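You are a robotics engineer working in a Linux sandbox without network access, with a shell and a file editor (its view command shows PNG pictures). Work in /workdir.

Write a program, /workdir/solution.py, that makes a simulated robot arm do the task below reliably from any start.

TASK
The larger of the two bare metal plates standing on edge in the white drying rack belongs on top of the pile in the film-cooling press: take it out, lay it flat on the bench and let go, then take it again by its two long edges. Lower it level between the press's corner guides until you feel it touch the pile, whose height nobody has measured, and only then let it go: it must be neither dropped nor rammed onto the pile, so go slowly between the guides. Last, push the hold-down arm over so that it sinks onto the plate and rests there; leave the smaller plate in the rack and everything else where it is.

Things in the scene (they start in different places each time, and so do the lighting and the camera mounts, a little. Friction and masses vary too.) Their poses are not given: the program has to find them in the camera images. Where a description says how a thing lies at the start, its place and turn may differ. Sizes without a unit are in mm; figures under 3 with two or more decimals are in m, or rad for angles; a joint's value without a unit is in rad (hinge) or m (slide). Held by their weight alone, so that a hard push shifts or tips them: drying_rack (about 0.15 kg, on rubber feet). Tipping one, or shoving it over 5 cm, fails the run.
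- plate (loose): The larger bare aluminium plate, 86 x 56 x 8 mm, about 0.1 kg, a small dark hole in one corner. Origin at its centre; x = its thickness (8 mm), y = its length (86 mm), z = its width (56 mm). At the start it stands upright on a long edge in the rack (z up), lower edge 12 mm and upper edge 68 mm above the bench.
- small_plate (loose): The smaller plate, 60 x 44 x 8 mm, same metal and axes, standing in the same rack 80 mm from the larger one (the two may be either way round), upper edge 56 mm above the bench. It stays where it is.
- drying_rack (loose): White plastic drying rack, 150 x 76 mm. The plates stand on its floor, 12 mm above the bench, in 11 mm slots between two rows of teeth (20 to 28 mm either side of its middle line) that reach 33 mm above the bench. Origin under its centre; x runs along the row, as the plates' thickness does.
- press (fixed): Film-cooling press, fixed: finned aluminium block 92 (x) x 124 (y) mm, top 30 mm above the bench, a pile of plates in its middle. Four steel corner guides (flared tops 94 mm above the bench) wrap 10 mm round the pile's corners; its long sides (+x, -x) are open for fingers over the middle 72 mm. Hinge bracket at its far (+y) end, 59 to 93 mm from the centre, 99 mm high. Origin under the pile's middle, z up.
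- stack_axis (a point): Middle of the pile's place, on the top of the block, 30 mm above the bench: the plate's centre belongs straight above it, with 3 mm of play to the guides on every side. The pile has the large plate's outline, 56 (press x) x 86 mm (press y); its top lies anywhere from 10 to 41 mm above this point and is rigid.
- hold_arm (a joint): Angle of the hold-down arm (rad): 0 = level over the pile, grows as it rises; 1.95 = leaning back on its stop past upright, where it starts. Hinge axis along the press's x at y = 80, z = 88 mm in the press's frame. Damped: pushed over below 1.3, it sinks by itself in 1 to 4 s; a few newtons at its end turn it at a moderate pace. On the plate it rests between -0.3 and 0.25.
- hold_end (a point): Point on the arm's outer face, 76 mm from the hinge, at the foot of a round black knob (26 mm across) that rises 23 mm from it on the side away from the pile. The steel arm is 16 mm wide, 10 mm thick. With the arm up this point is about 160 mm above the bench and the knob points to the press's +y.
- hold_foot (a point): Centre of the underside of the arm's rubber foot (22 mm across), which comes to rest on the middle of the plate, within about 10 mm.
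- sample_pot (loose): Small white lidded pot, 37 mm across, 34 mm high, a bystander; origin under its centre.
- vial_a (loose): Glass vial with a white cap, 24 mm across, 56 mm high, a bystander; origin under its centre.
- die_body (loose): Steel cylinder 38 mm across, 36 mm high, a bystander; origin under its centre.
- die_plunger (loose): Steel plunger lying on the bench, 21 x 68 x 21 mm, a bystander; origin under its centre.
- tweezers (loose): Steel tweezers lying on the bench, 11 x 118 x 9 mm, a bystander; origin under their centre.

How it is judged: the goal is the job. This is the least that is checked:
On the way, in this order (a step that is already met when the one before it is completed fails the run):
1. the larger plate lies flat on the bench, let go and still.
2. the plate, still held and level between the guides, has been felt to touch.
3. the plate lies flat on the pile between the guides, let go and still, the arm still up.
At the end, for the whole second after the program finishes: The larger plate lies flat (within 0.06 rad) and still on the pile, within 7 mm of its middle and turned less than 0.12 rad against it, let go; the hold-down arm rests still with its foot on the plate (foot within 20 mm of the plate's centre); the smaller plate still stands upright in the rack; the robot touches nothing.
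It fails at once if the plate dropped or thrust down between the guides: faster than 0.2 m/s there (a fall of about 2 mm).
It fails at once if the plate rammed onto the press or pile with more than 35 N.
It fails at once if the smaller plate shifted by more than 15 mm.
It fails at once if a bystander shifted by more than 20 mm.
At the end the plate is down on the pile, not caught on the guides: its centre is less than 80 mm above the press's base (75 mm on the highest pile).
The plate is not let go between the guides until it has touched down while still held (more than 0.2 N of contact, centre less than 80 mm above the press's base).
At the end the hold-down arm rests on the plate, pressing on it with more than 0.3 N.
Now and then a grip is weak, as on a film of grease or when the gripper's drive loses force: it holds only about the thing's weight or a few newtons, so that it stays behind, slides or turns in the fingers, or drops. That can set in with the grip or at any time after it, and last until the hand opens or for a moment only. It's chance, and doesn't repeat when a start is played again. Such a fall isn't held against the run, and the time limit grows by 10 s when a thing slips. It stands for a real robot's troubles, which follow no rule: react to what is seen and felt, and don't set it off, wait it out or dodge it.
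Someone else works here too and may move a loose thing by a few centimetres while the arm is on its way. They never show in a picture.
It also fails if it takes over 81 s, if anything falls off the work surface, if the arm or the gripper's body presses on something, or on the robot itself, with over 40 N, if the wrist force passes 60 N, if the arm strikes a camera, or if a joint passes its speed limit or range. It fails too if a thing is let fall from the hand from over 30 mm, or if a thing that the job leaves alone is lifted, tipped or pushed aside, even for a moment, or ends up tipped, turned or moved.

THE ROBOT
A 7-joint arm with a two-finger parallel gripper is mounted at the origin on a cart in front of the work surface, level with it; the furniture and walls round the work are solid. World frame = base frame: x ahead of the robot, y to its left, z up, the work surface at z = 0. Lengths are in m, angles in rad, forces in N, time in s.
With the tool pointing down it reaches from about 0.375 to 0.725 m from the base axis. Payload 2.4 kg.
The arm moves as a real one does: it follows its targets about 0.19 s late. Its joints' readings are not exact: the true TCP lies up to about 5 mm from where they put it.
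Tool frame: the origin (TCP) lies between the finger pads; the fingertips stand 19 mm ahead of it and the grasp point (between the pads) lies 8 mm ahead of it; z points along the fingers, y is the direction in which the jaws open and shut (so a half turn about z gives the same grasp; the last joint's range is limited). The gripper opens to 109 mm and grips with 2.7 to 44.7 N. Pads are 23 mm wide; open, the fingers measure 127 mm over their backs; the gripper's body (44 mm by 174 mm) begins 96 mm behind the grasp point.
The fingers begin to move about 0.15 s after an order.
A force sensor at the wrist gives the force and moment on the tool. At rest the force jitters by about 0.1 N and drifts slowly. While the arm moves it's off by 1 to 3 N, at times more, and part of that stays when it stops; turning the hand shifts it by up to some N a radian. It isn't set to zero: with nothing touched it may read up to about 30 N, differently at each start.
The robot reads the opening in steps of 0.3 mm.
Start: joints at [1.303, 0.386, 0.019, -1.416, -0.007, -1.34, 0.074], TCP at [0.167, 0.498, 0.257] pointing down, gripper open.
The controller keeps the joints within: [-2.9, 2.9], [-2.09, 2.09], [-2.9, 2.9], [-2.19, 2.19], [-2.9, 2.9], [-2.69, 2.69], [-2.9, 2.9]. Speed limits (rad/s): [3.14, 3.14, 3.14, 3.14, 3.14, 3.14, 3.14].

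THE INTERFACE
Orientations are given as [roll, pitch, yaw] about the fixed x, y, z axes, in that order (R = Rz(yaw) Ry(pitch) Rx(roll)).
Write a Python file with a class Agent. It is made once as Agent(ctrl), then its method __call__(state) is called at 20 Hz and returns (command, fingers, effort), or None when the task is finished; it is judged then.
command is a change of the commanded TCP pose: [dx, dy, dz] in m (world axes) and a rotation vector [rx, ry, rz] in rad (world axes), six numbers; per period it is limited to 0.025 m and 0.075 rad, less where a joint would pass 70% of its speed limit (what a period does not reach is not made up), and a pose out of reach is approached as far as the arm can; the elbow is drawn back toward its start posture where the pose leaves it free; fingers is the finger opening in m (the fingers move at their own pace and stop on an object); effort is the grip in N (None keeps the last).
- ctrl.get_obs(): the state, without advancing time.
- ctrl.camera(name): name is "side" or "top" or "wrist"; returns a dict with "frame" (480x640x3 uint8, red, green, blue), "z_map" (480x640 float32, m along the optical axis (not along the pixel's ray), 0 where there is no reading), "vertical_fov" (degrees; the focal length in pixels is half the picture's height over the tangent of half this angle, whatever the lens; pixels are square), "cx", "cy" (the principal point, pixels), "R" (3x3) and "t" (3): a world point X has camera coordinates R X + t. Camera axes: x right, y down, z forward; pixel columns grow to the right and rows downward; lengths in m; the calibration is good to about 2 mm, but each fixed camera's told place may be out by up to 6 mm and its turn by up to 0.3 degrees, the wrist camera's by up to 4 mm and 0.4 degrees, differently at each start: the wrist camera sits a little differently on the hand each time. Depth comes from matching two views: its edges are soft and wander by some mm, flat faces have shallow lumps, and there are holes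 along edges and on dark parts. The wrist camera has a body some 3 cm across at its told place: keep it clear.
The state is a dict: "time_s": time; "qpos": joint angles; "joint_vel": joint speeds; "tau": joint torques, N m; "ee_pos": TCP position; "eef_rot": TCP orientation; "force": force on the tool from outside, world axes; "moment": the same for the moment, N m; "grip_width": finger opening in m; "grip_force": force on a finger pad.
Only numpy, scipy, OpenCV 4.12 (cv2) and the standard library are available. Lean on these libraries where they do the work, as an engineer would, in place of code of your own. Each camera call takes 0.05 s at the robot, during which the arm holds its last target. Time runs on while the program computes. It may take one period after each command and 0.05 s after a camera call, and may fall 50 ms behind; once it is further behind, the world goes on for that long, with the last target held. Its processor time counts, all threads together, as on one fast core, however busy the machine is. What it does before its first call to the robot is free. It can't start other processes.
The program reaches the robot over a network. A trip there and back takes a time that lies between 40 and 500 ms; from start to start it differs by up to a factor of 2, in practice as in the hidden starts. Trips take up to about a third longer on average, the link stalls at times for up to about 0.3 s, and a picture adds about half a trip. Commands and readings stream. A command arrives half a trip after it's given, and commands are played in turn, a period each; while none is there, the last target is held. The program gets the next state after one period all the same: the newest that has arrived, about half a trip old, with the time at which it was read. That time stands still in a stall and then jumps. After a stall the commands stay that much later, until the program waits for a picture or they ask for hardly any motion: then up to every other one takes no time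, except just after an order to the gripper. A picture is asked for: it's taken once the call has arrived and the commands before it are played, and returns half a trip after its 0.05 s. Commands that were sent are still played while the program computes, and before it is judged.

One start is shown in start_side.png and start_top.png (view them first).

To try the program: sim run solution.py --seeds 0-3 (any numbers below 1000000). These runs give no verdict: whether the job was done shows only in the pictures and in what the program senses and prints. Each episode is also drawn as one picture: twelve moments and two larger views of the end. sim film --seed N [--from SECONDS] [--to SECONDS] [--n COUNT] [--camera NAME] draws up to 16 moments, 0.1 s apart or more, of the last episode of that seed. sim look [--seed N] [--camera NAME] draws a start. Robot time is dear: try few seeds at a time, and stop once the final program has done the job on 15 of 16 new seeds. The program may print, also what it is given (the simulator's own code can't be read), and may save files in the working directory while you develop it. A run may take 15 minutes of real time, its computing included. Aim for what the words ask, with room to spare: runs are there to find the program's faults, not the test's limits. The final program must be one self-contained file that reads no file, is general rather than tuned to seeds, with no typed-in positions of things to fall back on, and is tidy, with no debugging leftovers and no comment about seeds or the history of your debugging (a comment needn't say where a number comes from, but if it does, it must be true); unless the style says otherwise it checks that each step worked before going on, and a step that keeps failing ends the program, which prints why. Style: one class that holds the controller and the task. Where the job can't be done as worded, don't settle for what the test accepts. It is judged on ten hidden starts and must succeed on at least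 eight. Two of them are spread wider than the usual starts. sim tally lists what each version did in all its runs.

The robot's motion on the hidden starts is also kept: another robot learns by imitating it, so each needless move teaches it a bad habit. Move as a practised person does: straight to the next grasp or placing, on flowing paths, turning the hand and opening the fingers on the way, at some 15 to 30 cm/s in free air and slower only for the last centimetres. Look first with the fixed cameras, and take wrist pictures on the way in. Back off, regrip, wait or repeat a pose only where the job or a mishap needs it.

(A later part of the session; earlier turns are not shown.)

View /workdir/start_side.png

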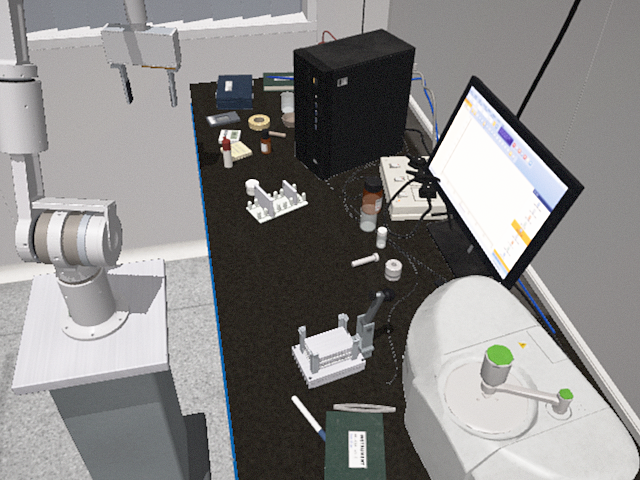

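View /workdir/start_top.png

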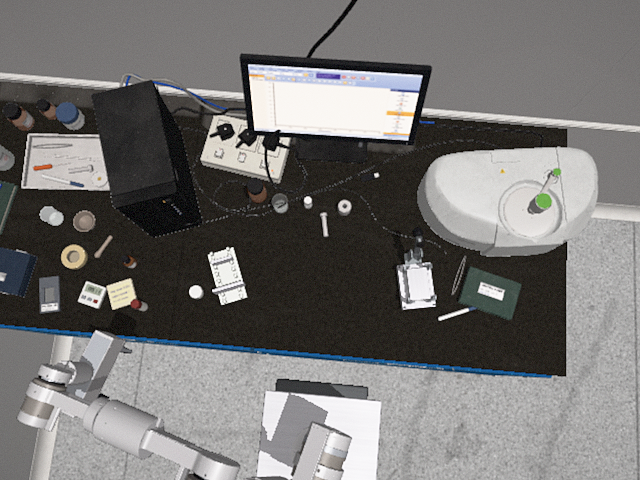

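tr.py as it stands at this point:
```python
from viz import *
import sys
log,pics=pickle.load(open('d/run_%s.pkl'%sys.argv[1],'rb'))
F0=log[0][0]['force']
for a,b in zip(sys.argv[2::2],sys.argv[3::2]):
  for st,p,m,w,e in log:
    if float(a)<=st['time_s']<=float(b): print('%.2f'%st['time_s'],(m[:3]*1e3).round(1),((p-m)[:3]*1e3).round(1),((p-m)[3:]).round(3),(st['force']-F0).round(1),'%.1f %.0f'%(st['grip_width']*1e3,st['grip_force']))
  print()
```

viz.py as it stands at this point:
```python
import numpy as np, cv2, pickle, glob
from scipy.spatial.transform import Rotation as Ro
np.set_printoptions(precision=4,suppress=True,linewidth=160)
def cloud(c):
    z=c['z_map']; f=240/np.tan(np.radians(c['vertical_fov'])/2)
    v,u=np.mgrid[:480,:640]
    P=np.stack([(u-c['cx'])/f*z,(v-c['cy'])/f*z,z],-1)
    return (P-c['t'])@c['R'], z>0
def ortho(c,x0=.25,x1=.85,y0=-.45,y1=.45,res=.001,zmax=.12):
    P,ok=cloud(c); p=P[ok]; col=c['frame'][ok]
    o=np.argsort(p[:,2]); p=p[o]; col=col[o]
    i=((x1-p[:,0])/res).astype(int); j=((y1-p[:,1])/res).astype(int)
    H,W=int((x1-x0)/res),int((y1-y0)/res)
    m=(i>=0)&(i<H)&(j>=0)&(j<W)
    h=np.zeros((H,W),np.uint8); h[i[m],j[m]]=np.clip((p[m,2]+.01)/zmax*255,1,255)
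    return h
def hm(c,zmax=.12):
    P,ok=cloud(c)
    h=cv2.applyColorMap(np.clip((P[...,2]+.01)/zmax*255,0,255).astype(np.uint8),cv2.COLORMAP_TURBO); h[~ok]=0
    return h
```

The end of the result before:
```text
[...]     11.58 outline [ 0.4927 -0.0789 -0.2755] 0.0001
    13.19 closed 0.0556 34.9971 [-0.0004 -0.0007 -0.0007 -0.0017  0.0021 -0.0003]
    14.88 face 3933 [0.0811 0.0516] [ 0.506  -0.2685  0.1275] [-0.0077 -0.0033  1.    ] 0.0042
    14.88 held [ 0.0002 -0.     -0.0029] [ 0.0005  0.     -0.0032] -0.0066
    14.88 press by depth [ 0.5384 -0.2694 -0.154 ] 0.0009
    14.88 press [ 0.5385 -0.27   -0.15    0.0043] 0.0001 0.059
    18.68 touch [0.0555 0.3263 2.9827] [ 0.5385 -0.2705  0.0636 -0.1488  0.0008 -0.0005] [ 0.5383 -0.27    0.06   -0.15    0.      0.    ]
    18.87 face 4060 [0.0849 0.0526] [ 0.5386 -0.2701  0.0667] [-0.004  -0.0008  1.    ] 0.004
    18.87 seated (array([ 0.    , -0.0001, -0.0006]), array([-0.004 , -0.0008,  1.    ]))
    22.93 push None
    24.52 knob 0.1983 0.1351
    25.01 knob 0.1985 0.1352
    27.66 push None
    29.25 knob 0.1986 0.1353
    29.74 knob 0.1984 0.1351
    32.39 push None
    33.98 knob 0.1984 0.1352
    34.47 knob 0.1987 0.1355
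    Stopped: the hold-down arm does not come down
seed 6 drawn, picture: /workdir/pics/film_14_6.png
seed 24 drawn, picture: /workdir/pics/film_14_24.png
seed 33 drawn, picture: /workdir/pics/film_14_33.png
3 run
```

```bash
cd /workdir; python3 tr.py 685 7.2 8.6 20.5 23.2 | cut -c1-110;python3 tr.py 1796 4.0 4.7 ; python3 -c "
from viz import *
r=[]
for t in ('5094','1796','685'):
  log,pics=pickle.load(open('d/run_%s.pkl'%t,'rb'))
  k=4 if t=='1796' else 3
  r.append(np.vstack([pics[k]['frame'][...,::-1],pics[-1]['frame'][...,::-1],hm(pics[-1],.25)]))
cv2.imwrite('m.png',np.hstack(r))"
```

View /workdir/m.png

```text
7.23 [489.8 -90.   47.8] [  3.6  12.9 -19.9] [-0.    -0.001 -0.003] [ 0.3  0.2 -1.8] 85.9 7
7.28 [490.4 -88.3  45.4] [  3.2  11.7 -19.7] [ 0.002 -0.001 -0.002] [ 0.5  0.1 -1.7] 85.9 7
7.33 [491.1 -86.1  42.8] [  2.6   9.8 -19.3] [ 0.001 -0.001 -0.001] [-0.9 -0.4 -2.1] 85.9 7
7.38 [491.7 -84.   40.3] [  2.1   8.  -18.8] [ 0.001 -0.001 -0.001] [-0.9  0.2 -1.9] 85.9 7
7.43 [492.3 -81.9  37.7] [  1.5   6.1 -17.9] [-0.    -0.001 -0.001] [-0.7  0.  -2.6] 85.9 7
7.47 [492.7 -80.3  35.6] [  1.2   4.7 -17.1] [-0.001 -0.001 -0.001] [-0.3  0.6 -2.4] 85.9 7
7.53 [493.1 -78.4  33.1] [  0.8   2.9 -15.6] [-0.003 -0.001 -0.001] [-0.2  0.  -2.4] 85.9 7
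7.58 [493.5 -76.4  30.2] [  0.4   0.9 -13.4] [-0.005 -0.    -0.001] [ 0.4  0.3 -1.5] 85.9 7
7.63 [493.7 -75.3  27.7] [  0.2  -0.2 -11.6] [-0.006  0.001 -0.002] [-0.1  0.1 -1.9] 85.9 7
7.68 [493.8 -75.   25.5] [  0.1  -0.5 -10.1] [-0.006  0.    -0.002] [ 0.1  0.  -1.8] 85.9 7
7.72 [493.8 -74.7  23.6] [ 0.1 -0.8 -8.9] [-0.006  0.001 -0.003] [ 0.   0.1 -1.4] 85.9 7
7.78 [493.9 -74.5  21.4] [ 0.  -1.  -7.4] [-0.005  0.001 -0.003] [ 0.   0.6 -1.3] 85.9 7
7.83 [493.9 -74.7  20.2] [-0.  -0.8 -7. ] [ 0.005 -0.     0.006] [-0.1  0.4 -0.8] 85.9 7
7.88 [494.  -75.2  19.5] [0. 0. 0.] [0. 0. 0.] [0.5 0.2 0.6] 85.9 7
7.93 [494.1 -75.3  18.5] [-0.1  0.1  2.1] [ 0.  0. -0.] [-0.4  0.5  0.9] 85.9 7
7.98 [494.2 -75.3  17.4] [-0.1  0.1  3.1] [-0.001  0.001 -0.001] [-0.2  0.2 -0.2] 85.9 7
8.03 [494.2 -75.3  16.5] [-0.1  0.1  4.1] [-0.002  0.001 -0.002] [-0.1  0.9  0. ] 85.9 7
8.08 [494.1 -75.3  15.6] [-0.1  0.1  4.9] [-0.002  0.001 -0.003] [-0.4  0.3  0.7] 85.9 7
8.13 [494.1 -75.3  14.9] [-0.1  0.1  5.7] [-0.003  0.001 -0.004] [ 0.1  0.4 -0.5] 85.9 7
8.18 [494.1 -75.4  15.2] [-0.   0.2  5.4] [-0.004  0.001 -0.004] [ 0.3 -0.3 -0.4] 85.9 7
8.23 [493.9 -75.3  15.4] [0.1 0.1 5.1] [-0.005  0.001 -0.005] [ 0.2 -0.1 -1.3] 85.9 7
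8.28 [493.5 -75.3  15.9] [0.6 0.2 4.7] [-0.006 -0.    -0.007] [ 0.2 -0.1 -1.6] 85.9 7
8.33 [493.2 -75.1  16.4] [ 0.8 -0.   4.2] [-0.007 -0.    -0.008] [-0.1 -0.1 -1.6] 85.9 7
8.38 [493.4 -75.1  17.2] [ 0.7 -0.1  3.4] [-0.006 -0.001 -0.007] [ 0.1 -0.1 -1.3] 85.9 7
8.43 [493.5 -75.1  17.9] [ 0.6 -0.1  2.7] [-0.005 -0.001 -0.006] [ 0.1  0.1 -1.2] 85.9 7
8.48 [493.6 -75.2  18.7] [0.5 0.  1.8] [-0.005 -0.002 -0.005] [0.1 0.5 0.2] 87.0 0
8.53 [493.7 -75.3  19.4] [0.3 0.1 1.2] [-0.004 -0.002 -0.004] [-0.2  0.4 -0.8] 90.8 0
8.58 [493.7 -75.3  19.9] [0.3 0.2 1. ] [-0.003 -0.002 -0.003] [-0.1  0.3  0. ] 98.2 0

20.52 [ 556.4 -274.   154.9] [48.5 -6.  49.4] [-0.001 -0.082  0.001] [-0.2  0.  -0.2] 37.5 0
20.57 [ 563.  -275.3  168.1] [55.2 -6.8 36.9] [-0.001 -0.079  0.002] [-1.1  0.3  0.6] 28.8 0
20.62 [ 569.8 -276.5  178.7] [62.3 -7.6 26.3] [-0.001 -0.078  0.002] [-2.4  0.1  1.4] 21.4 0
20.68 [ 577.6 -277.9  188. ] [68.3 -8.3 17. ] [ 0.    -0.076  0.002] [-1.8 -0.4 -0.3] 14.0 0
20.73 [ 587.1 -279.8  196.5] [72.1 -8.5  8.3] [ 0.001 -0.072  0.003] [-0.7 -1.3  1.6] 6.9 0
20.77 [ 597.7 -281.9  201.9] [73.  -8.1  1.8] [ 0.002 -0.068  0.003] [-1.3 -1.1  1.1] 2.3 0
20.82 [ 609.2 -284.2  205.1] [70.2 -7.1 -3.6] [ 0.003 -0.062  0.003] [-0.9  0.2  0.4] 0.8 0
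20.88 [ 621.5 -286.7  206.9] [63.3 -5.4 -9.3] [ 0.004 -0.054  0.003] [-0.2  1.3 -0.4] 0.5 0
20.93 [ 634.1 -289.2  207.8] [ 53.3  -3.3 -15.2] [ 0.004 -0.044  0.002] [-0.3  0.8  0.5] 0.5 0
20.98 [ 646.2 -291.7  207.9] [ 42.2  -1.  -21.1] [ 0.005 -0.033  0.003] [-1.9 -0.1  0.3] 0.5 0
21.02 [ 657.4 -293.4  207.1] [ 31.5   0.6 -26.3] [ 0.005 -0.022  0.002] [ 0.5  0.4 -0.1] 0.5 0
21.07 [ 666.5 -294.6  205.1] [ 22.9   1.7 -30.3] [ 0.005 -0.014  0.002] [1.3 0.2 0.5] 0.5 0
21.12 [ 673.4 -295.2  202.1] [ 16.4   2.3 -33.2] [ 0.005 -0.009  0.002] [-1.3 -0.3  1.4] 0.5 0
21.18 [ 678.7 -295.5  197.8] [ 11.7   2.5 -34.9] [ 0.004 -0.005  0.001] [ 0.5  0.2 -0. ] 0.5 0
21.22 [ 681.8 -295.4  193.5] [  8.9   2.4 -36.2] [ 0.003 -0.003  0.001] [ 0.  -0.1 -0.3] 0.5 0
21.27 [ 685.8 -295.5  187.7] [  4.6   2.5 -35.2] [0.002 0.001 0.002] [ 1.2 -0.1  0.3] 0.5 0
21.32 [ 688.  -295.1  182.1] [  1.5   2.3 -33.1] [0.001 0.003 0.002] [0.3 0.  0. ] 0.5 0
21.38 [ 689.4 -294.3  175.7] [ -1.7   1.8 -28.7] [0.    0.002 0.001] [ 0.5 -1.1  0.5] 0.5 0
21.43 [ 690.3 -293.6  169.3] [ -5.1   1.4 -23.1] [-0.001  0.002  0.   ] [ 1.1 -0.7  1.1] 0.5 0
21.48 [ 690.9 -292.9  163.2] [ -8.5   1.1 -17.2] [-0.002  0.001  0.   ] [ 0.8 -1.4 -0. ] 0.5 0
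21.52 [ 690.8 -292.3  158. ] [-11.4   0.9 -11.7] [-0.003  0.     0.001] [ 0.7 -0.9 -0.5] 0.5 0
21.57 [ 690.3 -291.4  153.7] [-13.7   0.5  -7. ] [-0.004 -0.     0.001] [ 0.9 -1.   0.1] 0.5 0
21.62 [ 689.1 -291.2  149.9] [-15.4   0.7  -2.4] [-0.004 -0.001  0.   ] [1.  0.1 0.5] 0.5 0
21.68 [ 687.9 -291.2  146.4] [-16.9   1.1   2. ] [-0.005 -0.001  0.   ] [ 1.8  0.6 -0.7] 0.5 0
21.73 [ 687.7 -291.4  145.8] [-19.4   1.7   3.7] [-0.006  0.005  0.002] [ 5.2 -1.8  2.3] 0.5 2
21.77 [ 686.4 -291.1  146.8] [-21.    1.9   3.8] [-0.007  0.008  0.003] [ 6.7 -3.   4.4] 0.5 3
21.82 [ 684.6 -290.9  148.2] [-21.9   2.1   3.5] [-0.007  0.012  0.003] [ 7.3 -2.1  4.4] 0.5 4
21.88 [ 682.7 -290.6  149.7] [-22.7   2.2   3.2] [-0.007  0.014  0.004] [ 7.3 -1.7  5.4] 0.5 4
21.93 [ 680.6 -290.3  151.1] [-23.4   2.4   2.7] [-0.007  0.016  0.004] [ 7.3 -1.7  7.3] 0.5 5
21.98 [ 678.2 -290.   152.6] [-23.8   2.4   2.2] [-0.008  0.018  0.005] [ 7.9 -2.7  8.3] 0.5 5
22.02 [ 676.2 -289.7  153.8] [-24.7   2.6   1.6] [-0.008  0.019  0.005] [ 8.3 -1.5  8.5] 0.5 5
22.07 [ 673.2 -289.3  155.5] [-24.6   2.6   0.4] [-0.008  0.02   0.005] [ 7.5 -2.4  8.5] 0.5 5
22.12 [ 670.6 -288.9  156.8] [-24.9   2.6  -0.7] [-0.008  0.02   0.005] [ 8.1 -2.7  9.8] 0.5 5
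22.18 [ 667.9 -288.4  158.1] [-25.1   2.7  -1.9] [-0.008  0.02   0.005] [ 7.6 -1.5  9.7] 0.5 5
22.23 [ 665.1 -288.1  159.2] [-25.3   2.8  -3. ] [-0.008  0.021  0.005] [ 7.2 -1.1  9.9] 0.5 5
22.27 [ 662.3 -287.6  160.2] [-25.5   2.7  -3.8] [-0.008  0.021  0.006] [ 7.  -2.2 10.7] 0.5 5
22.32 [ 659.3 -287.2  160.8] [-25.4   2.8  -4.4] [-0.008  0.02   0.006] [ 7.  -1.8 10.7] 0.5 4
22.37 [ 656.4 -286.8  160.9] [-25.5   2.8  -4.4] [-0.008  0.019  0.005] [ 6.7 -2.   9.7] 0.5 4
22.43 [ 652.1 -286.1  160.3] [-24.2   2.5  -3.8] [-0.008  0.016  0.005] [ 5.3 -1.   8.6] 0.5 3
22.48 [ 648.2 -285.4  159.6] [-23.3   2.3  -2.9] [-0.007  0.013  0.004] [ 5.3 -0.9  6.6] 0.5 3
22.52 [ 644.4 -284.8  158.7] [-22.4   2.1  -2. ] [-0.007  0.011  0.004] [ 4.  -1.1  5.9] 0.5 2
22.57 [ 641.  -284.3  158.2] [-21.9   2.1  -1.4] [-0.007  0.009  0.003] [ 4.  -0.7  5.2] 0.5 2
22.62 [ 638.3 -283.8  158. ] [-21.7   2.   -1.1] [-0.007  0.008  0.003] [ 2.8 -1.1  5.2] 0.5 2
22.68 [ 634.4 -283.3  157.7] [-19.8   1.8  -0.8] [-0.006  0.007  0.003] [ 2.5 -0.5  4.3] 0.5 2
22.72 [ 631.4 -282.8  157.4] [-18.    1.5  -0.5] [-0.006  0.006  0.002] [2.3 0.1 5.3] 0.5 2
22.77 [ 626.9 -282.2  156.9] [-14.1   1.    0.1] [-0.005  0.003  0.001] [ 1.7 -0.2  4.8] 0.5 2
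22.82 [ 623.3 -281.7  156.4] [-10.6   0.5   0.6] [-0.004  0.001  0.001] [2.1 0.5 3.6] 0.5 1
22.88 [ 619.9 -281.3  155.8] [-7.3  0.   1.1] [-0.003 -0.001 -0.   ] [1.1 0.5 2.1] 0.5 1
22.93 [ 617.  -280.9  155.4] [-4.4 -0.3  1.7] [-0.001 -0.004 -0.001] [2.  0.1 0.1] 0.5 1
22.98 [ 614.2 -280.5  154.9] [-1.5 -0.7  3.3] [ 0.001 -0.007 -0.002] [ 1.  -0.  -0.4] 0.5 1
23.02 [ 612.4 -280.9  154.6] [ 0.3 -0.3  5.8] [ 0.001 -0.009 -0.001] [ 0.1 -0.2 -0.4] 0.5 0
23.07 [ 611.7 -281.7  154.8] [1.  0.5 9.3] [ 0.001 -0.007 -0.001] [-0.3 -0.2 -0.3] 0.5 0
23.12 [ 611.3 -282.5  155.3] [ 1.3  1.3 13.9] [ 0.002 -0.006 -0.   ] [-0.4  0.5 -0.3] 0.5 0
23.18 [ 611.1 -283.1  155.9] [ 1.6  1.9 19. ] [ 0.003 -0.005 -0.   ] [-0.3  0.3 -0.4] 2.8 0

4.03 [511.4 285.7  47.5] [-0.3 -0.1  0.3] [-0.  0.  0.] [-0.4  0.2  0.8] 85.4 35
4.08 [511.5 285.8  47.5] [-0.4 -0.2  0.3] [-0.  0.  0.] [-0.6  0.2  1.3] 85.4 35
4.13 [511.5 285.8  47.5] [-0.4 -0.2  0.6] [-0.  0.  0.] [-1.   0.1  2.4] 85.4 35
4.25 [511.6 285.9  47.4] [-0.5 -0.2  1.9] [-0.     0.001  0.001] [-1.4 -0.3  4.1] 85.4 35
4.30 [511.7 285.9  47.5] [-0.6 -0.2  4.8] [-0.     0.001  0.001] [-1.8 -0.5  5.3] 85.4 35
4.35 [511.7 285.9  47.4] [-0.6 -0.3  9.7] [-0.     0.001  0.001] [-1.6 -0.7  5.9] 85.4 35
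4.40 [511.8 285.9  47.4] [0. 0. 0.] [0. 0. 0.] [-2.  -0.6  6.2] 85.4 35
4.45 [511.8 285.9  47.5] [ 0.  -0.   0.9] [-0. -0.  0.] [-0.8 -0.1  4.4] 85.4 35
4.50 [511.  285.6  47.6] [0.8 0.3 0.9] [-0.    -0.003  0.   ] [ 0.9  0.6 -0.4] 85.4 35
4.55 [509.9 285.   48.2] [1.9 0.9 0.3] [-0.001 -0.006  0.001] [-0.4  0.2 -0.4] 85.4 35
4.60 [510.  284.9  48.3] [1.8 1.  0.1] [-0.001 -0.005  0.001] [-0.3  0.1 -1.6] 85.4 35
4.65 [510.4 285.4  48.5] [ 1.4  0.5 -0.1] [-0.001 -0.004  0.001] [-1.3  0.7 -0.9] 85.4 35
4.70 [510.9 285.7  48.6] [ 0.9  0.2 -0.2] [-0.001 -0.002  0.   ] [-0.9  0.5 -1.5] 85.4 35
```

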